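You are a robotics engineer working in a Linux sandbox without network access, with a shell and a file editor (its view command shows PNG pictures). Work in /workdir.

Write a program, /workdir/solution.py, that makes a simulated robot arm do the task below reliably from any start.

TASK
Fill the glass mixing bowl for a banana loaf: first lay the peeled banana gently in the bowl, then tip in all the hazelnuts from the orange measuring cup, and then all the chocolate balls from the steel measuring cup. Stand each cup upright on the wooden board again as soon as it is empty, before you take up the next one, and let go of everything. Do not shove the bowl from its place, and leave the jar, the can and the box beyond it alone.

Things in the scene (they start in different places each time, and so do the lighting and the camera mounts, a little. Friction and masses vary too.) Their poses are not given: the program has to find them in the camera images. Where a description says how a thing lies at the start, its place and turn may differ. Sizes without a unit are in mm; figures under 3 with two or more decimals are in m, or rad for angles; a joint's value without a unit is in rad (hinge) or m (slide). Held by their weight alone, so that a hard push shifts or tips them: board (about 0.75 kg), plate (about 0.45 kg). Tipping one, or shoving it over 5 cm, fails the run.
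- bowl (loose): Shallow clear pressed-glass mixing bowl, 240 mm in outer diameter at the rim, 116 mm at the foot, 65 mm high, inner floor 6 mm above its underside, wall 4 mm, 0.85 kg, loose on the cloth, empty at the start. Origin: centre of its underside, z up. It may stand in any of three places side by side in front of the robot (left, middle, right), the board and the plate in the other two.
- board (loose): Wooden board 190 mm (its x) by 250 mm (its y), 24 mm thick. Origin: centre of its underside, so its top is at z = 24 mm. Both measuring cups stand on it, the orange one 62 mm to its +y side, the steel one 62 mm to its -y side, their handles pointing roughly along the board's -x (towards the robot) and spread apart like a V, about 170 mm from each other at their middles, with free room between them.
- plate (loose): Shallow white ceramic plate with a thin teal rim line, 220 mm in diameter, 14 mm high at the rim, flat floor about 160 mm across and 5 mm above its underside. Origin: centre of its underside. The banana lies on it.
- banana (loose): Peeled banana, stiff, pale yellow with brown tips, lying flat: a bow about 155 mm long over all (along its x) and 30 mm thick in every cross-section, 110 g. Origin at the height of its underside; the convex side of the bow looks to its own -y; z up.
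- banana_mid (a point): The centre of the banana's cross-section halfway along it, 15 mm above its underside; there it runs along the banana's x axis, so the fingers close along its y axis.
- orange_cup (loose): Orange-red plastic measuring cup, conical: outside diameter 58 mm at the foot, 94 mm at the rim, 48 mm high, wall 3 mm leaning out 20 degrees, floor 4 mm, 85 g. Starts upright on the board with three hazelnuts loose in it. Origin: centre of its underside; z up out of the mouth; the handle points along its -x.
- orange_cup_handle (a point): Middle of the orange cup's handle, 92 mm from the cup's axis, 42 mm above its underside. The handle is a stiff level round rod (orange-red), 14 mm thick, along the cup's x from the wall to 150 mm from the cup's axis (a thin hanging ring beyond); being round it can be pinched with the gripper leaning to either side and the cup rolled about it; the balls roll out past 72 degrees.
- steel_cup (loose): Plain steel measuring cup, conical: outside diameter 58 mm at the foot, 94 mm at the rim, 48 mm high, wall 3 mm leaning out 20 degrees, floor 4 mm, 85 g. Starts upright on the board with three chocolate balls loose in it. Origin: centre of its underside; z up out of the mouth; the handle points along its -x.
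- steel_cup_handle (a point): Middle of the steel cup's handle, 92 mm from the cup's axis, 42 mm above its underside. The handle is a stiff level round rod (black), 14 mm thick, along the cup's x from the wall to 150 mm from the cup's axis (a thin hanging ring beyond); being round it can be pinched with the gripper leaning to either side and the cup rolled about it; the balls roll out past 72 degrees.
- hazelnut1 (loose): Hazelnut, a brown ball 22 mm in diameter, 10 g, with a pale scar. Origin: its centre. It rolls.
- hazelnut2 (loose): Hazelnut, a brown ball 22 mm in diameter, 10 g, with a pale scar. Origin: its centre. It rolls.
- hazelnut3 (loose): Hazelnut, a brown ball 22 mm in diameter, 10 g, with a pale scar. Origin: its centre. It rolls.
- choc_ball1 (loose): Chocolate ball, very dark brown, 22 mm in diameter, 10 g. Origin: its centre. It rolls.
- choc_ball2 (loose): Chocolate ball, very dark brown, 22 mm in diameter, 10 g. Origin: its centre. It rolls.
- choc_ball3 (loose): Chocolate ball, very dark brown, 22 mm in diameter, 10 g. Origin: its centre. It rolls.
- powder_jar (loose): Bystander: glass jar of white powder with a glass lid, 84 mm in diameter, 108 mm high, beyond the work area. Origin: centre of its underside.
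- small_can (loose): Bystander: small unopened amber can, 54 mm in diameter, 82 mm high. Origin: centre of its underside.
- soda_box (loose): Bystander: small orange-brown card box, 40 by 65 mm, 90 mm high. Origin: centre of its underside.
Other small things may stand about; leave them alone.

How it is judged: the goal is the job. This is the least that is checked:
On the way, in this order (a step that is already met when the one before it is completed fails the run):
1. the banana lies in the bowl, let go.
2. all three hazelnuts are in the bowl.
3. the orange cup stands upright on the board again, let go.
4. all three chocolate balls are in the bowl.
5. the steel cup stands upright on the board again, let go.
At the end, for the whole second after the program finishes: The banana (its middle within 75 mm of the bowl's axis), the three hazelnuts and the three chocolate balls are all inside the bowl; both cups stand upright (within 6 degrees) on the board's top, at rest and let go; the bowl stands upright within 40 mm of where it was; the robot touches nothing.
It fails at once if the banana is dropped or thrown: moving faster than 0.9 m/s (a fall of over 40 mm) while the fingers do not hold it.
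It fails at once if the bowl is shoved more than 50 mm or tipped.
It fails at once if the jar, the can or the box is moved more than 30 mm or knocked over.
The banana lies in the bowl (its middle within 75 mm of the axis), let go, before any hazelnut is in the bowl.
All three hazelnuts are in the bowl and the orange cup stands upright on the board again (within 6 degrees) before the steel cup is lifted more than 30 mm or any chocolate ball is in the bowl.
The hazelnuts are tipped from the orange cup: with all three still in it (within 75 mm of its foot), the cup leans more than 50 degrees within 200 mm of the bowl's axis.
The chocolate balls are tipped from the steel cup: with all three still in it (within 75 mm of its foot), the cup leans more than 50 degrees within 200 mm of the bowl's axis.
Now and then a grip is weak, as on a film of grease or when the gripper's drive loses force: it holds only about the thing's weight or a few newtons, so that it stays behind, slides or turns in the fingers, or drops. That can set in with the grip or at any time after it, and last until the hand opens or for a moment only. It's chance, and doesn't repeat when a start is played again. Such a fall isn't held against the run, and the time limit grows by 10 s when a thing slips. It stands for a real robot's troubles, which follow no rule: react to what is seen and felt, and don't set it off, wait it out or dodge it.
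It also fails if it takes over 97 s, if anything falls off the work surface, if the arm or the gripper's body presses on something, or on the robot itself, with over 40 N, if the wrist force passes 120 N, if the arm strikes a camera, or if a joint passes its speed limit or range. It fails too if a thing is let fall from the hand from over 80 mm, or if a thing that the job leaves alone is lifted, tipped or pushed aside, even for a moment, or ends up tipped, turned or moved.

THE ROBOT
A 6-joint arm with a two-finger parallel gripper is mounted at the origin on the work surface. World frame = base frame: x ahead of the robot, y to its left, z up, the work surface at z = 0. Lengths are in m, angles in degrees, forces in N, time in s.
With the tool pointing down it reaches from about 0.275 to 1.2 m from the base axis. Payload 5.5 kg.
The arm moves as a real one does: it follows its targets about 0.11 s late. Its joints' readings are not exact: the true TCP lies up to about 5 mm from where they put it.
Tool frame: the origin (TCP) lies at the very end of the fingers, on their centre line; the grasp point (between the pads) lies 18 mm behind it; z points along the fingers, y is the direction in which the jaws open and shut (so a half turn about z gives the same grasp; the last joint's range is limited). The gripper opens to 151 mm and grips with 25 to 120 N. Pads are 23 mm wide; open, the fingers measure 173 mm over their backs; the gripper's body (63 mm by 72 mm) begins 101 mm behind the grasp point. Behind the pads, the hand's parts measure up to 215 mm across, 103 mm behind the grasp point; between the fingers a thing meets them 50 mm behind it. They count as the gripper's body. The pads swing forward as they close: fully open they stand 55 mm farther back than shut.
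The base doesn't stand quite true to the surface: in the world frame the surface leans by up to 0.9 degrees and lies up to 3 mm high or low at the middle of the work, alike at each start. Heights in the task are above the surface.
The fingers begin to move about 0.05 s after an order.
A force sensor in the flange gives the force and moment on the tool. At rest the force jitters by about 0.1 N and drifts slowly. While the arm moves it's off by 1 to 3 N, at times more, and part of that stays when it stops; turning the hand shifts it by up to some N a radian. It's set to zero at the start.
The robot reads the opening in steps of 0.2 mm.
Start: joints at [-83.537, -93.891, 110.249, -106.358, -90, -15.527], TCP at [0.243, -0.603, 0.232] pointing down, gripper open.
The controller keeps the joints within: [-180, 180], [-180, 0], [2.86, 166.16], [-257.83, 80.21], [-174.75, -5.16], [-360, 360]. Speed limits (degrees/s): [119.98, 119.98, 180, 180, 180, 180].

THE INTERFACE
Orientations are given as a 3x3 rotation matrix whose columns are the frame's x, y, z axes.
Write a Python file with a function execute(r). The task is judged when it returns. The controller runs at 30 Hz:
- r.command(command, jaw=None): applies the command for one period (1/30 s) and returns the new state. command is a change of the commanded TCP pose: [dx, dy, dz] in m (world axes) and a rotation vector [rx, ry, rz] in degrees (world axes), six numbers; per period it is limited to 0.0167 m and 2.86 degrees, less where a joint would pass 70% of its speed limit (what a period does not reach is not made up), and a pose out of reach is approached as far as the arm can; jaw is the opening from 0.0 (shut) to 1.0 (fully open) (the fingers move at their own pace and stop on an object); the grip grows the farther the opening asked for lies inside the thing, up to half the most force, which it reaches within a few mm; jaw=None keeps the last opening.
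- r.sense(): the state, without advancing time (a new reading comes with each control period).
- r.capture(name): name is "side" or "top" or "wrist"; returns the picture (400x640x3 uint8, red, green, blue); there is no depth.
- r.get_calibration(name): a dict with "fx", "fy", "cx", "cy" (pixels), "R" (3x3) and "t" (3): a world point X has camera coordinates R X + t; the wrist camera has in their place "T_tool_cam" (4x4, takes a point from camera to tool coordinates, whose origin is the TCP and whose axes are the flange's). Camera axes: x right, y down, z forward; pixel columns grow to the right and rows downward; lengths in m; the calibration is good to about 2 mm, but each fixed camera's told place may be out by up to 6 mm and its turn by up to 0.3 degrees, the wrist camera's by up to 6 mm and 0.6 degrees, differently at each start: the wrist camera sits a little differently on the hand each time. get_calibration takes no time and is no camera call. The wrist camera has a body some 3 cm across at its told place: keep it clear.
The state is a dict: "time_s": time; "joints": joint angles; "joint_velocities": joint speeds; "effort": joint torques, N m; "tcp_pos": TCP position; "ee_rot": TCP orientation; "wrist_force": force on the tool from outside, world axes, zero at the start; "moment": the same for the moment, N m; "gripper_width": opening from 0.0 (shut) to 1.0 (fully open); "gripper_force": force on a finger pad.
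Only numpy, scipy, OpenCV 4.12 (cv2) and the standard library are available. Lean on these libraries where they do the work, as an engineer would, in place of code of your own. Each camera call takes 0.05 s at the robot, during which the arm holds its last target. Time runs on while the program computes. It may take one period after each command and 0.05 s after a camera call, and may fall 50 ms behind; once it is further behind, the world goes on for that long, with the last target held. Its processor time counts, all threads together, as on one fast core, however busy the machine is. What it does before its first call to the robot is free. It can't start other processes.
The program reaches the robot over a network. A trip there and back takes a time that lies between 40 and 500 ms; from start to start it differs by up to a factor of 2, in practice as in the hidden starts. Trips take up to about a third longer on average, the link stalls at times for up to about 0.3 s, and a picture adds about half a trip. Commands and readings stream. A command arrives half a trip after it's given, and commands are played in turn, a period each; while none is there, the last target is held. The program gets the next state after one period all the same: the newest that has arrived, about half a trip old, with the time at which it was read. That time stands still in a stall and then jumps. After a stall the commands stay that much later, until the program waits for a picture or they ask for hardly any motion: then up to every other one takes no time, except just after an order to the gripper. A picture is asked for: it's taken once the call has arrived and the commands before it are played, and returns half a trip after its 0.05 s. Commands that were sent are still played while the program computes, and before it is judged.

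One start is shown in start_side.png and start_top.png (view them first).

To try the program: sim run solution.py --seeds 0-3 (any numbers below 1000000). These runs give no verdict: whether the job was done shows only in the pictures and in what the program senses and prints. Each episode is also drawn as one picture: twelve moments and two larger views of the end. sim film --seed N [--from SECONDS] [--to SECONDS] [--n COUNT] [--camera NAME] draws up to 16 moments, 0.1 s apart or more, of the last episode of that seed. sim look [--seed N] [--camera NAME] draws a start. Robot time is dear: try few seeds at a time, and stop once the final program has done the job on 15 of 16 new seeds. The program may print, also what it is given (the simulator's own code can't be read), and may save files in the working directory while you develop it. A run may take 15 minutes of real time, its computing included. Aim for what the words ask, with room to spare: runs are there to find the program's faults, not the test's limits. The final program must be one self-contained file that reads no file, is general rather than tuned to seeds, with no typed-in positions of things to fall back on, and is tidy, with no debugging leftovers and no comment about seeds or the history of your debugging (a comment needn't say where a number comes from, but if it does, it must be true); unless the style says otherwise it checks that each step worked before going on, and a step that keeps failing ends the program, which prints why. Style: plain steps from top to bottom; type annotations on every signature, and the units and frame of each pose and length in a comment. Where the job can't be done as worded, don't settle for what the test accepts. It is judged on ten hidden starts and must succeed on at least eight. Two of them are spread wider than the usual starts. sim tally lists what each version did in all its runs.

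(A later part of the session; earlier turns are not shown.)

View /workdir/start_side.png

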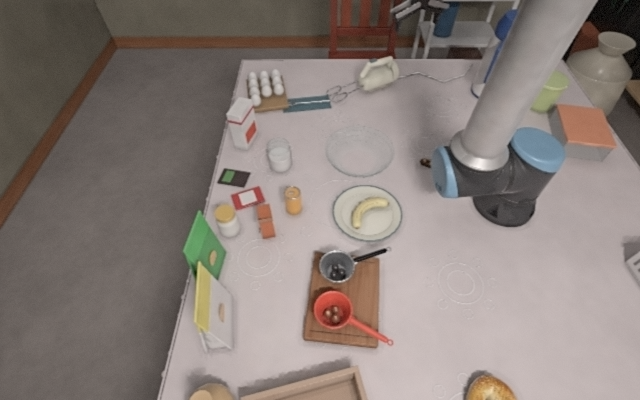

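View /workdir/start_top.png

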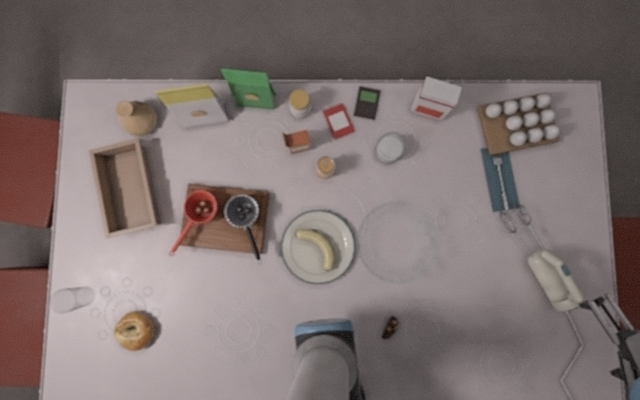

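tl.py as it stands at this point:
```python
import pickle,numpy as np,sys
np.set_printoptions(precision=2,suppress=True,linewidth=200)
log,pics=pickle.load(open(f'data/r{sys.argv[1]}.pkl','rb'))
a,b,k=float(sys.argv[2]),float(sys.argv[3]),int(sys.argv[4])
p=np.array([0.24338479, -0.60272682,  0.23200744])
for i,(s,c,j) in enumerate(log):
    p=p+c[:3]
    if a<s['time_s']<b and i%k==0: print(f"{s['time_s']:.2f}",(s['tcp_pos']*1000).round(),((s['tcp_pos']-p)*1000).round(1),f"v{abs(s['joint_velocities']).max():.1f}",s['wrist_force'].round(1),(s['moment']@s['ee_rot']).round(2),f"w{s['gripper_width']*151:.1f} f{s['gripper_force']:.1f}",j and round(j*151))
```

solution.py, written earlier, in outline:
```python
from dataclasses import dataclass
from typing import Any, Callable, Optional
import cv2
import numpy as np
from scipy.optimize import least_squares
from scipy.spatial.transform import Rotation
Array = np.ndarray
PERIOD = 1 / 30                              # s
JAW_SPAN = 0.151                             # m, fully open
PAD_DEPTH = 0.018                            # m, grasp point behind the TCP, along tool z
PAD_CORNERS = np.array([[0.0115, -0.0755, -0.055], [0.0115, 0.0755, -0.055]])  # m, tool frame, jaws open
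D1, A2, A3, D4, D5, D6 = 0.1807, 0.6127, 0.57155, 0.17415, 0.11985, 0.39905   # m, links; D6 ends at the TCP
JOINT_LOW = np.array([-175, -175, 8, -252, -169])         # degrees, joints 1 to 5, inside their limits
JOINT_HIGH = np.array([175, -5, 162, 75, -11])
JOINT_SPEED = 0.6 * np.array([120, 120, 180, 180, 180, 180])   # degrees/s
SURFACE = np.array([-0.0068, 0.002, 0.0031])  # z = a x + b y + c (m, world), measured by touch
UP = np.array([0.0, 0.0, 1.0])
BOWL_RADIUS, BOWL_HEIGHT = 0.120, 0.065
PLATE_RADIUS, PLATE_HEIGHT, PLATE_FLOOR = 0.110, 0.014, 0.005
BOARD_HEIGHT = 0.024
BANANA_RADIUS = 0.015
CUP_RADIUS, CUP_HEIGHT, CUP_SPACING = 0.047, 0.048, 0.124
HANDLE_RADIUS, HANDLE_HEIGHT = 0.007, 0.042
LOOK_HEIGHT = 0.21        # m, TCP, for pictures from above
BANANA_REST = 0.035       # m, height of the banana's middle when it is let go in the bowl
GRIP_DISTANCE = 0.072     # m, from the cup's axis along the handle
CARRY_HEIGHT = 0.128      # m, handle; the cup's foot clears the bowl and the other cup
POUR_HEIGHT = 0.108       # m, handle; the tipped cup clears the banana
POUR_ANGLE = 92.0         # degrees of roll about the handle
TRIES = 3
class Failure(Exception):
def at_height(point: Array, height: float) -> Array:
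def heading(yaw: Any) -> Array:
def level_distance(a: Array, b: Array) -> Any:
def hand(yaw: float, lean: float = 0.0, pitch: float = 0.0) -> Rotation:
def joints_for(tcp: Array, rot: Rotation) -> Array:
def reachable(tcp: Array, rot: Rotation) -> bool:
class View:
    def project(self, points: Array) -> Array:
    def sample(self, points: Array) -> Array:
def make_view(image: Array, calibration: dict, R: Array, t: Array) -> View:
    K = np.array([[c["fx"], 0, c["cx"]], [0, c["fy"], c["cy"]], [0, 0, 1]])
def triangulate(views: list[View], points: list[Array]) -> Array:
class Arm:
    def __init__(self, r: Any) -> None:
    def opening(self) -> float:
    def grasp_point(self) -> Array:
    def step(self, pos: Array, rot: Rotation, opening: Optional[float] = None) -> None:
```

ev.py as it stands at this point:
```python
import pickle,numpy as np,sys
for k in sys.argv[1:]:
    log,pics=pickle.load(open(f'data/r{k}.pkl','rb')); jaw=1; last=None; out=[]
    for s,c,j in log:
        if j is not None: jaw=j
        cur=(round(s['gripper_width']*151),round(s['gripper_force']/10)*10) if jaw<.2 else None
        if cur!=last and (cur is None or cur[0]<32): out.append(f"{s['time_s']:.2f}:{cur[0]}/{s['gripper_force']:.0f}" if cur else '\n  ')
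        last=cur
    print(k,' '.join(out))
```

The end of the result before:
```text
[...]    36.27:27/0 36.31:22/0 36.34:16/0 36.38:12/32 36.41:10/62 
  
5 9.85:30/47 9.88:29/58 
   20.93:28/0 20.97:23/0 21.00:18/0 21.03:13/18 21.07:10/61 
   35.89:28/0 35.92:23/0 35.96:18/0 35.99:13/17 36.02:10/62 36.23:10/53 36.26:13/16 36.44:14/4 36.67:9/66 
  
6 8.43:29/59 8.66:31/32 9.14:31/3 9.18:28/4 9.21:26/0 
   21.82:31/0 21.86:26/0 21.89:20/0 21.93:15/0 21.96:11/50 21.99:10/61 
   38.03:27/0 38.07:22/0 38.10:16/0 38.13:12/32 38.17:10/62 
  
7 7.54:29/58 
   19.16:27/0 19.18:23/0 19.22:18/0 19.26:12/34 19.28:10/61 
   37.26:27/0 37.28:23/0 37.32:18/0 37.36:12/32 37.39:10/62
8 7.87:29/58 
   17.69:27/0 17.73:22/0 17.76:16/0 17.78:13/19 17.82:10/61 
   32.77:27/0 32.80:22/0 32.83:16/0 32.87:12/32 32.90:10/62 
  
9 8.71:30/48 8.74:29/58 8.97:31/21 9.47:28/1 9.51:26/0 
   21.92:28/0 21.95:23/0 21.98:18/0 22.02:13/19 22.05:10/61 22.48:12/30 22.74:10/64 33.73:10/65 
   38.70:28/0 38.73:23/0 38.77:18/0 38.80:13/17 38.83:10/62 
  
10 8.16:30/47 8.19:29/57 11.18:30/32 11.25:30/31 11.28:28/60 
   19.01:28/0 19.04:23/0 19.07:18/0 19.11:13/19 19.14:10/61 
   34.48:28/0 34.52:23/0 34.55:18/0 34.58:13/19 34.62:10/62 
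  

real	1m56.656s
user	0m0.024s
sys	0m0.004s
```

```bash
cd /workdir; python3 - <<'E'
import pickle,cv2,numpy as np
rows=[]
for k in range(3,11):
    log,pics=pickle.load(open(f'data/r{k}.pkl','rb'))
    row=[]
    for i in (9,13,15,18,22,24,27,len(pics)-1):
        im=pics[min(i,len(pics)-1)][1][0:300,220:460,::-1].copy(); cv2.putText(im,f'{k}:{i}',(5,20),0,.6,(0,255,255),2); row.append(im)
    rows.append(np.hstack(row)[:250])
cv2.imwrite('w.png',np.vstack(rows))
E
python3 tl.py 6 8.2 9.6 1;python3 tl.py 9 22 23.2 1; python3 tl.py 10 11 11.5 1
```

View /workdir/w.png

```text
8.22 [625. 230.   8.] [-0. -0. -0.] v0.2 [2.3 5.6 0.5] [ 0.04  0.05 -0.1 ] w55.1 f0.0 26
8.26 [625. 230.   8.] [-0. -0. -0.] v0.1 [2.4 5.6 0.3] [ 0.04  0.04 -0.1 ] w52.4 f0.0 26
8.29 [625. 230.   8.] [-0. -0. -0.] v0.1 [2.3 5.8 0.4] [ 0.03  0.04 -0.11] w47.4 f0.0 26
8.32 [625. 230.   8.] [-0. -0. -0.] v0.2 [2.5 5.8 0.3] [ 0.03  0.04 -0.1 ] w42.0 f0.0 26
8.36 [625. 230.   8.] [-0.  0. -0.] v0.1 [2.5 5.6 0.2] [ 0.04  0.03 -0.1 ] w36.7 f0.0 26
8.39 [625. 230.   8.] [0. 0. 0.] v0.6 [-0.4  3.6 13.2] [-1.02 -0.8  -0.14] w31.6 f17.8 26
8.43 [626. 230.   9.] [ 0.5 -0.   0.5] v0.4 [3.  5.9 8.3] [ 0.18 -0.02 -0.16] w28.8 f58.6 26
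8.46 [626. 230.   9.] [0.6 0.  0.6] v0.1 [0.5 4.9 8.7] [-0.27 -0.62 -0.21] w28.8 f58.1 26
8.49 [626. 230.   9.] [0.6 0.  0.6] v0.1 [0.8 5.  8.7] [-0.22 -0.58 -0.19] w28.8 f58.2 None
8.53 [626. 230.   9.] [0.6 0.  0.6] v0.2 [0.7 5.  8.7] [-0.19 -0.55 -0.2 ] w28.8 f58.2 None
8.56 [626. 230.   9.] [0.6 0.  0.6] v0.3 [0.7 4.8 8.7] [-0.19 -0.55 -0.2 ] w28.8 f58.2 None
8.59 [626. 230.   9.] [0.6 0.  0.6] v0.3 [3.1 5.4 3.5] [-0.05  0.42 -0.12] w28.5 f61.8 None
8.62 [626. 230.   9.] [0.6 0.  0.5] v0.3 [3.5 5.2 4.4] [-0.04  0.47 -0.12] w28.5 f61.6 None
8.66 [626. 230.   9.] [0.6 0.  0.5] v0.7 [ 2.6  5.8 -0.3] [ 0.06  0.16 -0.1 ] w30.5 f31.8 None
8.88 [625. 230.   8.] [ 0.2 -0.  -0.7] v0.2 [2.8 5.6 0.8] [ 0.08  0.23 -0.11] w32.1 f10.3 None
8.91 [625. 230.   8.] [ 0.2  0.  -3. ] v0.2 [2.8 5.6 0.7] [ 0.09  0.23 -0.11] w32.1 f10.3 None
8.94 [625. 230.   8.] [ 0.2  0.  -6.9] v0.1 [2.7 5.6 0.9] [ 0.08  0.23 -0.1 ] w32.1 f10.3 None
8.97 [625. 230.   8.] [  0.2   0.  -12. ] v0.3 [2.9 5.8 0.4] [ 0.1   0.28 -0.09] w32.1 f10.3 None
9.01 [625. 230.   9.] [  0.   -0.  -18.2] v1.7 [ 2.5  5.6 -1.6] [ 0.05  0.12 -0.1 ] w32.1 f10.2 None
9.04 [625. 230.   9.] [ -0.2  -0.  -24.8] v4.4 [ 2.8  5.4 -2.7] [ 0.05  0.11 -0.09] w32.1 f9.9 None
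9.07 [625. 230.  11.] [ -0.4  -0.1 -31.1] v8.2 [ 2.4  5.2 -3.1] [ 0.02  0.11 -0.11] w32.1 f8.9 None
9.11 [625. 230.  13.] [ -0.6  -0.1 -36.5] v12.3 [ 2.4  5.  -2.9] [ 0.02  0.15 -0.1 ] w32.1 f5.4 None
9.14 [625. 230.  17.] [ -0.6  -0.1 -40.6] v16.4 [ 2.5  5.7 -1.8] [-0.11  0.14 -0.12] w31.2 f3.3 None
9.18 [625. 230.  23.] [ -0.6  -0.1 -43.1] v20.2 [ 2.8  5.4 -0. ] [-0.09  0.03 -0.09] w27.9 f4.5 None
9.21 [625. 230.  29.] [ -0.4  -0.1 -44. ] v23.4 [ 2.7  5.6 -0.7] [ 0.04  0.03 -0.1 ] w26.1 f0.0 None
9.24 [625. 230.  36.] [ -0.4  -0.1 -43.3] v25.4 [ 3.   5.8 -0.7] [ 0.04  0.02 -0.1 ] w26.1 f0.0 None
9.28 [625. 230.  43.] [ -0.3  -0.  -40.9] v26.4 [ 2.4  6.1 -0.5] [ 0.05  0.02 -0.1 ] w25.9 f0.0 None
9.31 [625. 230.  51.] [ -0.1  -0.  -36.9] v26.5 [ 2.8  5.8 -0.6] [ 0.04  0.03 -0.1 ] w25.9 f0.0 None
9.34 [625. 230.  59.] [  0.   -0.  -31.5] v25.7 [1.9 4.9 0.3] [ 0.04  0.04 -0.1 ] w25.9 f0.0 None
9.38 [625. 230.  66.] [  0.2   0.  -24.8] v23.9 [1.7 4.6 0.6] [ 0.04  0.02 -0.1 ] w25.9 f0.0 None
9.41 [626. 230.  73.] [  0.4   0.  -18. ] v21.3 [2.3 6.1 0.3] [ 0.03  0.04 -0.1 ] w25.9 f0.0 None
9.44 [626. 230.  79.] [  0.5   0.1 -12.1] v17.6 [2.1 5.8 2.4] [ 0.04  0.03 -0.09] w25.9 f0.0 None
9.47 [626. 230.  84.] [ 0.6  0.1 -7.3] v13.4 [2.1 5.5 1.7] [ 0.03  0.03 -0.1 ] w25.9 f0.0 None
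9.51 [626. 230.  87.] [ 0.7  0.1 -3.8] v9.0 [2.2 5.7 2. ] [ 0.04  0.03 -0.1 ] w25.9 f0.0 None
9.54 [626. 230.  90.] [ 0.7  0.1 -1.7] v5.4 [2.5 6.  1.7] [ 0.05  0.05 -0.1 ] w25.9 f0.0 None
9.57 [626. 230.  91.] [ 0.6  0.1 -0.6] v3.2 [2.6 6.1 1.3] [ 0.04  0.03 -0.1 ] w25.9 f0.0 None
22.02 [ 555. -188.   51.] [-0.  0. -0.] v0.4 [-0.3  3.1 -3.7] [ 2.58 -0.07 -0.04] w12.6 f19.2 0.0
22.05 [ 555. -188.   51.] [-0.  0. -0.] v0.2 [-0.7  2.3 -1.5] [ 2.03 -0.08 -0.03] w10.0 f61.3 0.0
22.08 [ 556. -188.   51.] [ 0. -0.  0.] v0.1 [-0.8  2.3 -1.6] [ 1.99 -0.12 -0.03] w10.0 f61.1 0.0
22.12 [ 556. -188.   51.] [ 0. -0.  0.] v0.1 [-0.6  2.3 -1.8] [ 2.   -0.13 -0.03] w10.0 f61.1 None
22.15 [ 556. -188.   51.] [ 0. -0.  0.] v0.1 [-0.6  2.3 -1.9] [ 2.01 -0.11 -0.02] w10.0 f61.1 None
22.18 [ 556. -188.   51.] [ 0. -0.  0.] v0.2 [-0.8  2.4 -2. ] [ 2.02 -0.1  -0.02] w10.0 f61.1 None
22.22 [ 556. -188.   51.] [ 0. -0.  0.] v0.1 [-0.9  2.6 -1.5] [ 1.97 -0.17 -0.02] w10.0 f61.2 None
22.25 [ 556. -188.   51.] [ 0. -0.  0.] v0.3 [-0.7  2.5 -1.7] [ 1.97 -0.15 -0.02] w10.0 f61.1 None
22.28 [ 556. -188.   51.] [ 0. -0.  0.] v0.1 [-0.8  2.4 -1.9] [ 1.98 -0.15 -0.02] w10.0 f61.1 None
22.48 [ 555. -188.   51.] [-0.   0.  -0.7] v0.1 [-0.7  2.  -2.9] [ 2.23  0.01 -0.02] w11.9 f29.6 None
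22.51 [ 556. -188.   51.] [ 0.   0.  -2.7] v0.2 [-0.7  2.  -2.9] [ 2.24  0.02 -0.03] w11.9 f29.6 None
22.54 [ 555. -188.   51.] [-0.  0. -6.] v0.1 [-0.5  1.9 -3. ] [ 2.22  0.01 -0.02] w11.9 f29.6 None
22.57 [ 555. -188.   51.] [ -0.    0.  -10.3] v0.5 [-0.4  2.  -3.3] [ 2.31  0.02 -0.04] w11.9 f29.6 None
22.61 [ 555. -187.   51.] [ -0.1   0.  -15.3] v2.1 [-0.5  1.9 -4.2] [ 2.46 -0.02 -0.06] w11.9 f29.6 None
22.64 [ 555. -187.   52.] [ -0.2   0.1 -20.4] v5.2 [-0.1  2.2 -5. ] [ 2.53 -0.04 -0.04] w11.9 f29.5 None
22.68 [ 555. -187.   54.] [ -0.4   0.1 -24.9] v8.3 [-0.6  1.8 -5.2] [ 2.56 -0.05 -0.06] w11.9 f29.2 None
22.71 [ 555. -187.   57.] [ -0.5   0.1 -28.6] v11.8 [-0.2  1.8 -5.6] [ 2.56 -0.03 -0.04] w11.9 f28.9 None
22.74 [ 555. -187.   60.] [ -0.5   0.1 -31.1] v14.7 [-0.6  1.9 -6. ] [ 2.63 -0.18 -0.07] w9.5 f64.0 None
22.77 [ 555. -187.   65.] [ -0.5   0.1 -32.3] v17.3 [-0.2  2.6 -5.9] [ 2.58 -0.12 -0.06] w9.5 f64.0 None
22.81 [ 555. -187.   71.] [ -0.5   0.1 -32.1] v18.9 [-0.3  2.5 -5.1] [ 2.53 -0.13 -0.07] w9.5 f64.0 None
22.84 [ 555. -187.   77.] [ -0.3   0.1 -30.4] v20.1 [-0.6  2.7 -3.3] [ 2.47 -0.1  -0.06] w9.5 f64.0 None
22.88 [ 555. -187.   83.] [ -0.2   0.1 -27.5] v20.1 [-1.5  3.  -3.4] [ 2.4  -0.13 -0.06] w9.5 f64.0 None
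22.91 [ 555. -187.   89.] [ -0.1   0.1 -23.3] v19.6 [-0.9  3.  -3.4] [ 2.35 -0.1  -0.06] w9.5 f64.0 None
22.94 [ 556. -187.   95.] [  0.    0.  -18.1] v18.0 [-0.9  1.9 -3.2] [ 2.29 -0.1  -0.07] w9.5 f64.0 None
22.98 [ 556. -188.  100.] [  0.2  -0.  -12.8] v15.7 [-1.2  1.2 -2.9] [ 2.24 -0.11 -0.07] w9.5 f64.0 None
23.01 [ 556. -188.  105.] [ 0.3 -0.  -8.3] v12.9 [-1.1  1.6 -3.1] [ 2.21 -0.1  -0.06] w9.5 f64.0 None
23.04 [ 556. -188.  108.] [ 0.4 -0.  -4.8] v9.1 [-1.   1.6 -2.4] [ 2.18 -0.1  -0.07] w9.5 f64.0 None
23.07 [ 556. -188.  111.] [ 0.4 -0.1 -2.5] v5.9 [-1.   2.3 -2.2] [ 2.19 -0.09 -0.06] w9.5 f64.0 None
23.11 [ 556. -188.  112.] [ 0.4 -0.1 -1.1] v3.2 [-0.8  2.  -2.9] [ 2.27 -0.1  -0.07] w9.5 f64.0 None
23.14 [ 556. -188.  113.] [ 0.3 -0.  -0.4] v1.9 [-1.   2.  -3.2] [ 2.33 -0.11 -0.08] w9.5 f64.0 None
23.18 [ 556. -188.  113.] [ 0.2 -0.  -0.2] v1.1 [-0.8  2.2 -3.7] [ 2.39 -0.13 -0.07] w9.5 f64.0 None
11.02 [ 617. -239.   90.] [-2.1 64.6  0.2] v26.9 [ 7.3 -0.3 -1.6] [-0.13  0.03  0.08] w28.5 f58.7 None
11.05 [ 617. -251.   90.] [-2.1 61.8  0.1] v25.5 [ 6.9 -0.6 -2.5] [-0.15  0.04  0.07] w28.5 f58.7 None
11.08 [ 618. -263.   90.] [-2.  58.8  0.1] v24.1 [ 6.1 -1.7 -1.6] [-0.17  0.05  0.07] w28.5 f58.7 None
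11.12 [ 618. -275.   90.] [-1.9 55.7  0.1] v22.6 [ 6.7 -2.  -0.9] [-0.27  0.06  0.07] w28.5 f61.5 None
11.15 [ 619. -286.   90.] [-1.8 52.4  0.1] v21.3 [ 6.6 -0.  -1.1] [-0.19  0.05  0.09] w28.5 f60.5 None
11.18 [ 619. -297.   90.] [-1.7 48.9  0.1] v20.0 [ 6.2 -1.2 -0.3] [-0.16  0.04  0.08] w30.3 f32.4 None
11.22 [ 619. -307.   90.] [-1.5 45.3  0.1] v18.4 [ 6.  -0.8 -1.5] [-0.21  0.08  0.09] w31.9 f9.8 None
11.25 [ 620. -316.   90.] [-1.4 41.6  0.1] v17.1 [ 6.1 -0.9 -0.9] [-0.27 -0.13  0.09] w30.1 f31.1 None
11.28 [ 620. -325.   90.] [-1.3 37.8  0. ] v15.6 [ 7.6 -0.2  0.5] [-0.19  0.01  0.1 ] w27.9 f59.9 None
11.32 [ 620. -333.   90.] [-1.2 33.9  0. ] v14.2 [ 6.7 -1.4 -0. ] [-0.23  0.06  0.08] w27.9 f60.2 None
11.35 [ 620. -341.   90.] [-1.1 29.8  0. ] v12.8 [ 7.1 -2.3 -1.4] [-0.25  0.07  0.08] w27.9 f60.4 None
11.38 [ 621. -348.   90.] [-0.9 25.7  0. ] v11.4 [ 7.  -2.8 -1.1] [-0.25  0.06  0.08] w27.9 f60.5 None
11.42 [ 621. -354.   90.] [-0.8 21.5  0.1] v10.0 [ 7.  -1.1 -1.1] [-0.26  0.07  0.09] w27.9 f60.5 None
11.45 [ 621. -359.   90.] [-0.7 17.3  0. ] v8.7 [ 6.7 -1.2 -1.4] [-0.26  0.08  0.09] w27.9 f60.5 None
11.48 [ 621. -364.   90.] [-0.5 13.  -0. ] v7.2 [ 7.2 -2.  -1.4] [-0.27  0.06  0.07] w27.9 f60.5 None
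```

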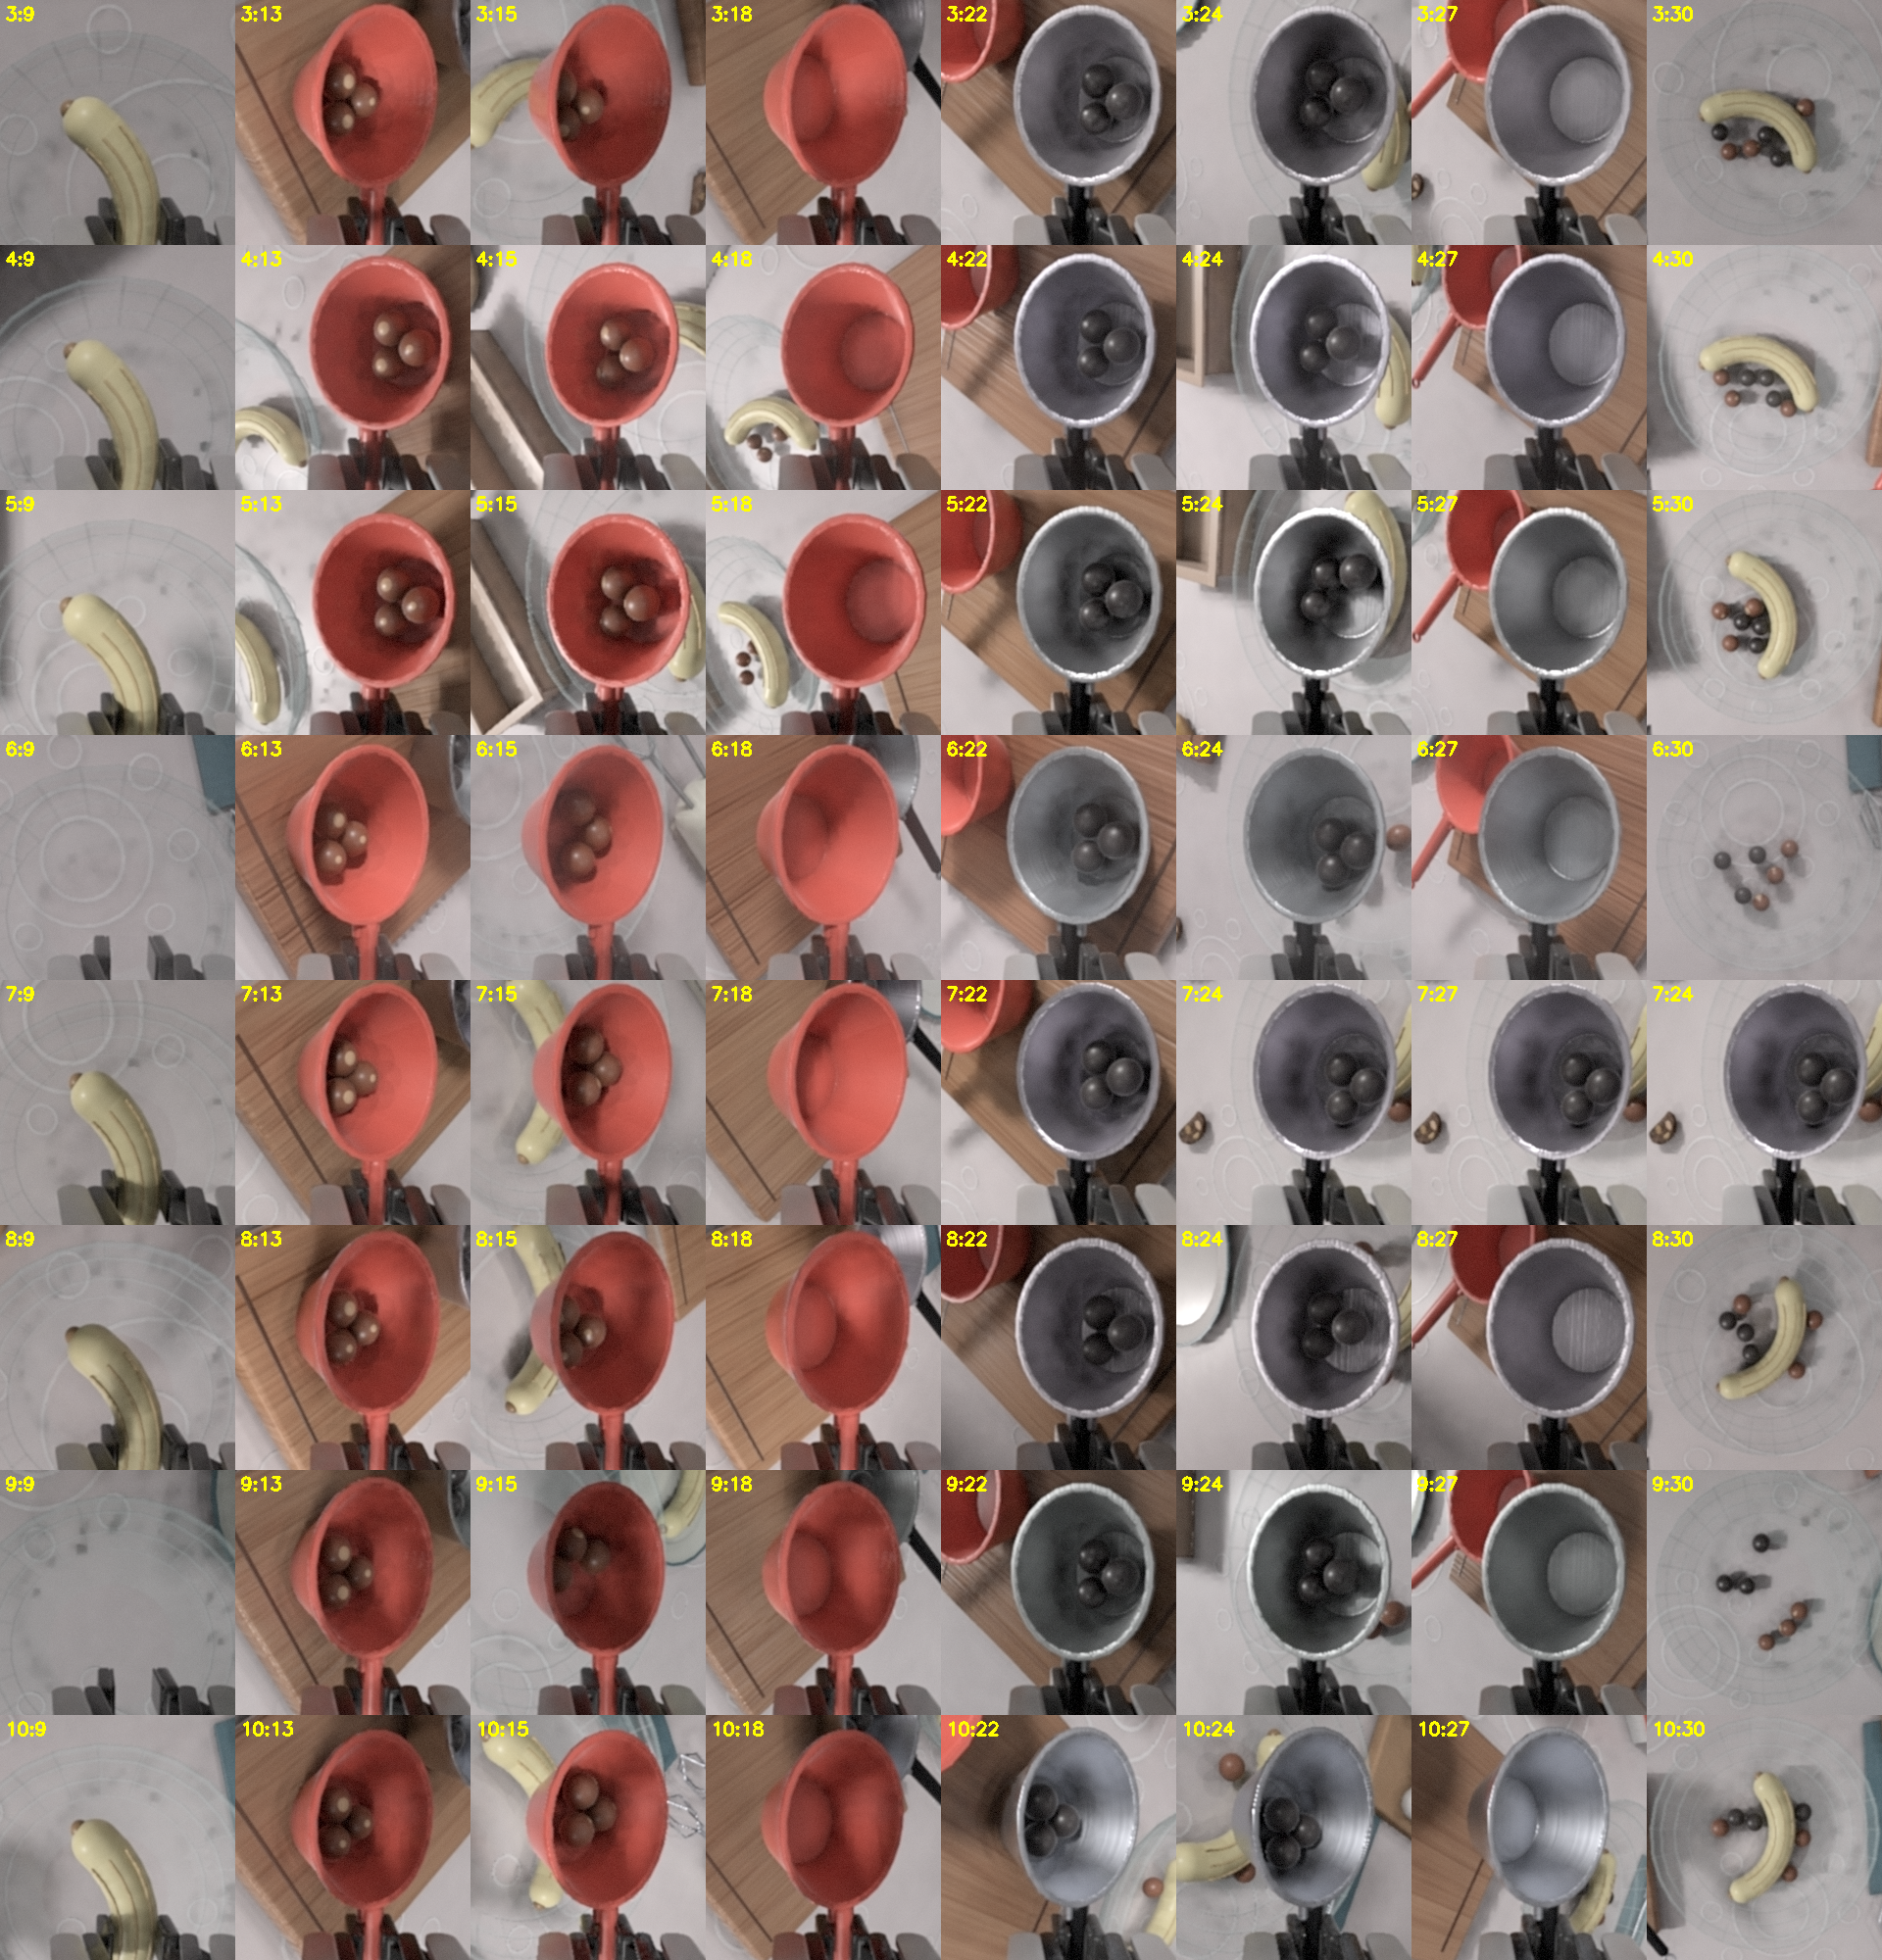

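```bash
cd /workdir; cat > ih.py <<'E'
from solution import *
import pickle,time,io,contextlib
from scipy.optimize import minimize
np.set_printoptions(precision=1,suppress=True,linewidth=200)
def load(k):
    log,pics=pickle.load(open(f'data/r{k}.pkl','rb')); c=pics[2][2]
    with contextlib.redirect_stdout(io.StringIO()): T=fit_mount([make_view(pics[i][1],c,np.eye(3),np.zeros(3)) for i in (2,3)],c['T_tool_cam'])
    def view(i,tool=False):
        s=pics[i][3]; W=np.eye(4)
        if not tool: W[:3,:3]=s['ee_rot']; W[:3,3]=s['tcp_pos']
        M=np.linalg.inv(W@T); return make_view(pics[i][1],c,M[:3,:3],M[:3,3])
    return pics,view
SP=heading(np.arange(0,360,9.)).astype(np.float32)
def pose(p):
    p=np.atleast_2d(p); R=Rotation.from_euler('YX',np.c_[-p[:,0],180-p[:,1]],degrees=True)
    c=R.apply(np.c_[GRIP_DISTANCE+p[:,2]/1e3,0*p[:,0],0*p[:,0]+.006])+np.outer(p[:,3]/1e3-PAD_DEPTH,UP)
    return c,R
def sc(v,p):
    c,R=pose(p); return rim_score(v,c,SP@R.as_matrix().transpose(0,2,1))
def refine(v,p):
    for k in (1,1,.5,.5,.25,.25,.12):
        P=p+k*np.stack(np.meshgrid(*[np.arange(-1,2)*s for s in (3,4,2,3)]),-1).reshape(-1,4); s=sc(v,P); p=P[s.argmax()]
    return p,s.max()
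if __name__=='__main__':
  for k in range(2,11):
    pics,view=load(k)
    for idx in ((13,14,15,16,17,18),(22,23,24,25,26,27)):
        if idx[-1]>=len(pics): continue
        lean=40*np.sign(pics[idx[0]][3]['ee_rot'][1,2])
        t=time.time()
        print(k,' | '.join('%s %.2f'%refine(view(i,True),np.array([0,lean,0,0])) for i in idx),round(time.time()-t,2))
E
python3 ih.py
```

```text
2 [ -0.4 -43.   -0.7  -3.8] 0.50 | [ -1.1 -43.   -0.8   1.5] 0.59 | [  0.  -43.   -0.8   0.4] 0.66 | [  1.5 -39.5  -0.5   2.6] 0.71 | [ -0.4 -42.5  -1.    1.1] 0.64 | [ -1.5 -43.   -0.5   0.8] 0.58 0.02
2 [-0.4 42.5 -1.8  6. ] 0.78 | [ 2.2 44.5 -2.   1.9] 0.77 | [-0.4 45.  -2.5  6.8] 0.67 | [ 0.  37.  -4.7 -1.5] 0.65 | [ 1.1 45.5 -2.5  4.1] 0.64 | [ 2.2 37.  -3.5  0. ] 0.75 0.02
3 [ -2.2 -43.    1.   -4.9] 0.54 | [ -1.1 -42.5   1.2  -3.4] 0.65 | [ -1.9 -42.    1.   -1.9] 0.64 | [  0.4 -39.    1.2  -1.9] 0.75 | [ -1.5 -42.5   0.8  -4.9] 0.63 | [ -0.8 -42.5   1.5  -5.2] 0.63 0.02
3 [-0.4 37.   1.7  2.2] 0.76 | [ 1.1 37.   2.5  1.9] 0.71 | [ 4.1 39.  -0.2  4.9] 0.66 | [-2.2 40.   1.5  1.5] 0.60 | [-0.8 39.  -0.8  6. ] 0.65 | [ 0.  37.   2.2  3. ] 0.70 0.02
4 [ 2.2 38.   1.2  2.2] 0.68 | [ 0.4 38.   1.   6.4] 0.66 | [ 3.8 41.  -1.2  4.1] 0.68 | [ 7.9 38.  -0.8  1.9] 0.64 | [ 4.1 40.5 -1.   4.5] 0.67 | [ 5.6 39.5 -0.5  7.9] 0.66 0.02
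4 [-4.9 42.5  2.   6.8] 0.76 | [-4.5 43.   2.   7.1] 0.73 | [-1.1 45.  -0.2  9.4] 0.72 | [-4.5 40.5  1.   4.9] 0.59 | [ 3.4 36.5 -1.3  6.8] 0.70 | [-4.1 42.5  2.   7.1] 0.72 0.02
5 [-1.9 42.5 -1.2  0.8] 0.68 | [ 1.1 42.   0.2  7.9] 0.68 | [ 1.1 39.5 -1.5 -2.6] 0.69 | [ 0.8 40.5 -1.3 -2.6] 0.70 | [ 0.4 39.5 -1.5 -2.6] 0.69 | [ 3.  42.5  0.7  4.9] 0.66 0.02
5 [-3.4 38.5  2.7  5.2] 0.76 | [ 3.  39.   3.3  4.9] 0.75 | [ 2.2 43.5 -0.2  7.1] 0.68 | [ 2.2 39.   2.   1.9] 0.60 | [ 3.4 39.   3.5  4.1] 0.70 | [ 3.  39.5  3.3  4.1] 0.74 0.02
6 [ -3.8 -40.    0.5   3. ] 0.61 | [ -1.9 -42.    1.8  -1.9] 0.59 | [ -3.  -40.5   0.5   2.6] 0.57 | [  0.8 -39.    1.8  -1.5] 0.68 | [ -1.5 -41.    1.7  -0.4] 0.55 | [ -3.  -41.    1.    1.1] 0.57 0.02
6 [-2.6 35.  -0.5 10.9] 0.69 | [ 0.4 38.5  2.   0.8] 0.65 | [ 2.6 44.   0.   4.9] 0.59 | [-0.8 36.5  1.   4.1] 0.66 | [ 0.  45.  -0.3  4.9] 0.58 | [ 0.4 38.5  2.   0.8] 0.65 0.02
7 [ -2.6 -43.   -1.3  -4.5] 0.53 | [ -1.1 -43.   -0.5  -4.5] 0.58 | [ -0.4 -43.   -0.7  -4.9] 0.59 | [  0.  -39.5  -0.5  -1.1] 0.74 | [ -1.1 -41.   -0.8  -1.9] 0.58 | [ -1.1 -42.5  -0.5  -4.1] 0.57 0.02
8 [ -2.2 -42.5   0.5  -2.6] 0.49 | [ -1.5 -42.    0.   -1.9] 0.60 | [  4.5 -38.    2.8  -3.8] 0.59 | [  1.1 -38.    1.   -1.1] 0.71 | [  3.  -37.5   2.2  -1.1] 0.58 | [  3.4 -41.5   2.7  -7.1] 0.56 0.02
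8 [ 0.8 36.  -1.7  1.9] 0.77 | [ 3.8 43.   0.8  2.6] 0.76 | [ 3.4 41.  -2.5 10.9] 0.77 | [ 2.2 37.  -1.7 -2.6] 0.59 | [ 3.4 40.5 -2.3 10.9] 0.76 | [ 3.  34.5  0.5  6.4] 0.77 0.02
9 [  2.2 -39.    2.3  -2.2] 0.51 | [  4.5 -42.    1.   -3.4] 0.61 | [  6.4 -36.5   1.5   2.2] 0.61 | [  5.2 -38.    0.7   0.4] 0.75 | [  5.2 -36.5   1.    2.6] 0.61 | [  4.5 -41.    0.8  -2.6] 0.59 0.02
9 [-5.6 43.5  0.   6.4] 0.75 | [ 2.6 35.   1.   6.4] 0.73 | [ 1.9 43.5  0.5  6. ] 0.74 | [ 0.  36.  -1.7  2.6] 0.56 | [ 1.9 43.   0.5  6.4] 0.72 | [ 1.9 34.5  1.   7.9] 0.74 0.02
10 [ -1.9 -42.   -1.3  -3.8] 0.51 | [ -1.5 -42.5  -1.2  -4.9] 0.62 | [ -1.9 -42.   -1.5  -1.9] 0.64 | [  0.4 -38.   -1.   -1.1] 0.67 | [ -1.1 -41.5  -1.3  -3.4] 0.62 | [ -2.6 -41.5  -2.   -1.9] 0.60 0.02
10 [ -5.2 -39.   -0.7   7.1] 0.60 | [  0.4 -42.5  -1.7  -1.5] 0.60 | [ -1.1 -43.   -1.   -4.1] 0.62 | [ -0.4 -39.5  -0.3  -2.6] 0.63 | [ -3.8 -41.   -0.5   3. ] 0.58 | [ -2.6 -38.   -2.    3.4] 0.56 0.02
```

```bash
cd /workdir; cat > t.py <<'E'
from ih import *
import ih
def score2(view,centres,spokes,radii):
    a,b,c=(view.sample(centres[:,None]+r*spokes) for r in radii)
    e=np.linalg.norm(a-b,axis=-1),np.linalg.norm(b-c,axis=-1)
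    return sum(w*np.mean(x/(x+40),axis=1) for w,x in zip((.4,.6),e))
for radii in ((.0425,.0455,.0485),(.043,.046,.049)):
  res=[]
  for k in range(2,11):
    pics,view=load(k)
    for idx in ((13,14,15,16,17,18),(22,23,24,25,26,27)):
        if idx[-1]>=len(pics): continue
        lean=40*np.sign(pics[idx[0]][3]['ee_rot'][1,2]); p0=np.array([0,lean,0,0])
        def sc(v,p):
            c,R=pose(p); return score2(v,c,SP@R.as_matrix().transpose(0,2,1),radii)-np.abs(p-p0)@[0,.002,.001,.004]
        ih.sc=sc
        r=[refine(view(i,True),p0) for i in idx]; res+=[np.r_[p-p0,s*100] for p,s in r]
        if radii[0]<.043: print(k,' | '.join('%s %.2f'%x for x in r))
  print(np.mean(res,0),np.std(res,0))
E
python3 t.py
```

```text
2 [ -2.2 -42.   -0.2   0. ] 0.45 | [ -0.4 -42.   -0.8   0. ] 0.55 | [  0.  -42.   -0.5   0. ] 0.58 | [  0.8 -41.   -0.3   0. ] 0.62 | [  0.4 -41.5  -0.5  -0.4] 0.56 | [ -0.4 -41.5  -1.    0.4] 0.52
2 [ 1.9 38.  -3.7  0. ] 0.80 | [ 2.6 38.  -3.5  0. ] 0.77 | [ 1.9 40.  -3.5  0. ] 0.62 | [-1.9 37.5 -5.2 -0.4] 0.53 | [ 3.  41.  -4.  -1.5] 0.62 | [ 2.6 38.  -3.5  0. ] 0.75
3 [ -2.2 -37.5   1.5   0. ] 0.49 | [ -3.4 -40.5   0.3  -1.1] 0.56 | [ -2.6 -40.    0.   -0.4] 0.56 | [ -0.4 -38.5   1.   -1.5] 0.64 | [ -3.  -40.    0.2  -0.8] 0.55 | [ -3.4 -40.5   0.5  -1.9] 0.55
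3 [ 1.5 39.   2.3  0. ] 0.73 | [ 1.9 39.5  2.7  0.4] 0.70 | [ 0.8 40.5  0.   0.4] 0.62 | [ 3.4 37.5  1.5  0. ] 0.52 | [ 0.8 40.5  0.   0.4] 0.62 | [ 1.5 40.   2.5  0. ] 0.69
4 [ 1.9 40.  -0.5  0. ] 0.65 | [-1.1 38.5 -0.2 -0.8] 0.63 | [ 5.2 41.  -1.2  1.1] 0.64 | [10.5 38.  -0.2  0. ] 0.56 | [ 6.8 40.5 -1.   0. ] 0.64 | [ 6.8 39.  -1.   0. ] 0.64
4 [ 1.9 42.   1.5  0. ] 0.75 | [ 2.6 38.5  1.5  1.9] 0.74 | [ 2.2 42.5  1.5  0.4] 0.71 | [-2.6 41.5  1.2  0. ] 0.51 | [ 1.9 42.5  1.5  0.4] 0.70 | [ 2.2 42.5  1.5  0.4] 0.72
5 [ 1.1 42.5 -1.7  0.4] 0.67 | [ 3.4 40.5 -1.7  0. ] 0.67 | [ 3.  40.  -1.5  0. ] 0.68 | [-1.5 38.5 -2.2  0. ] 0.61 | [ 2.6 40.  -1.7  0. ] 0.67 | [ 2.6 40.5 -1.7  0. ] 0.66
5 [ 0.4 40.   3.   1.9] 0.74 | [ 3.8 40.5  3.5  3.4] 0.74 | [ 5.6 40.5  3.   0. ] 0.70 | [ 4.9 39.   1.7  0. ] 0.51 | [ 4.9 40.   3.5  1.5] 0.69 | [ 3.8 40.5  3.5  3.4] 0.72
6 [ -2.6 -40.    1.2   0. ] 0.56 | [ -2.6 -40.    1.2   0.4] 0.54 | [ -1.9 -40.5   1.7   0. ] 0.53 | [  0.  -40.    2.5  -3. ] 0.58 | [ -1.5 -40.    2.    0. ] 0.51 | [ -1.9 -39.5   1.3   0. ] 0.53
6 [-0.8 40.   2.2  1.9] 0.65 | [ 2.6 40.   1.8 -2.6] 0.60 | [ 0.4 39.5  0.8  0. ] 0.55 | [ 1.5 38.   2.   1.1] 0.57 | [ 1.9 38.5  1.2  0. ] 0.54 | [ 0.4 40.   2.5  0. ] 0.61
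7 [ -4.9 -41.   -1.7   0. ] 0.52 | [ -2.6 -41.5  -0.5  -1.1] 0.55 | [ -0.8 -40.   -0.8   0. ] 0.56 | [  0.4 -38.5   0.8  -1.1] 0.62 | [ -0.8 -40.   -0.7   0. ] 0.55 | [ -3.  -41.   -0.7   0. ] 0.54
8 [ -1.9 -41.5   1.5   0. ] 0.45 | [ -3.  -41.    0.   -0.8] 0.54 | [ -0.4 -37.5   2.    0. ] 0.56 | [  0.4 -38.5   1.7  -1.1] 0.61 | [  0. -37.   2.   0.] 0.53 | [ -0.8 -38.    1.5   0.4] 0.51
8 [ 0.8 37.5 -1.7  0. ] 0.76 | [ 1.9 43.  -1.   0. ] 0.73 | [ 5.6 39.5 -2.2  0. ] 0.72 | [ 1.1 41.5 -1.8  0. ] 0.50 | [ 5.6 39.5 -2.2 -0.4] 0.72 | [ 3.  37.5 -1.3  1.9] 0.71
9 [  2.2 -38.5   2.   -0.4] 0.46 | [  2.6 -40.5   1.    0. ] 0.54 | [  4.5 -38.    0.3   0. ] 0.57 | [  4.9 -38.5   0.5   0. ] 0.68 | [  4.9 -37.5   0.3   0. ] 0.55 | [  4.1 -38.    1.    0. ] 0.52
9 [ 3.4 41.5 -1.   0. ] 0.73 | [-0.4 42.5 -0.3  3.4] 0.71 | [-0.4 43.  -0.5  3.4] 0.72 | [-0.4 36.5 -1.8  3. ] 0.46 | [ 0.  42.5 -0.5  3.4] 0.70 | [ 3.  41.5 -1.   0. ] 0.71
10 [ -0.8 -40.   -0.8   0. ] 0.47 | [ -1.5 -38.5  -0.5   0. ] 0.55 | [ -3.  -40.5  -2.2  -1.5] 0.56 | [  0.  -39.    0.   -2.6] 0.56 | [ -1.1 -38.   -1.5   0. ] 0.54 | [ -1.1 -38.   -1.    0.4] 0.53
10 [  1.1 -37.5  -0.3  -1.1] 0.58 | [ -2.2 -40.   -2.    0. ] 0.54 | [ -0.4 -41.   -0.5  -1.9] 0.56 | [ -0.4 -38.   -0.3   0. ] 0.58 | [  1.9 -37.5  -0.5  -2.6] 0.53 | [  1.1 -37.5  -0.5  -0.4] 0.55
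[ 0.9  0.2  0.   0.1 60.7] [2.7 1.6 1.8 1.2 8.5]
[ 1.3  0.3 -0.   0.6 60.6] [2.9 1.5 1.8 1.6 8.3]
```

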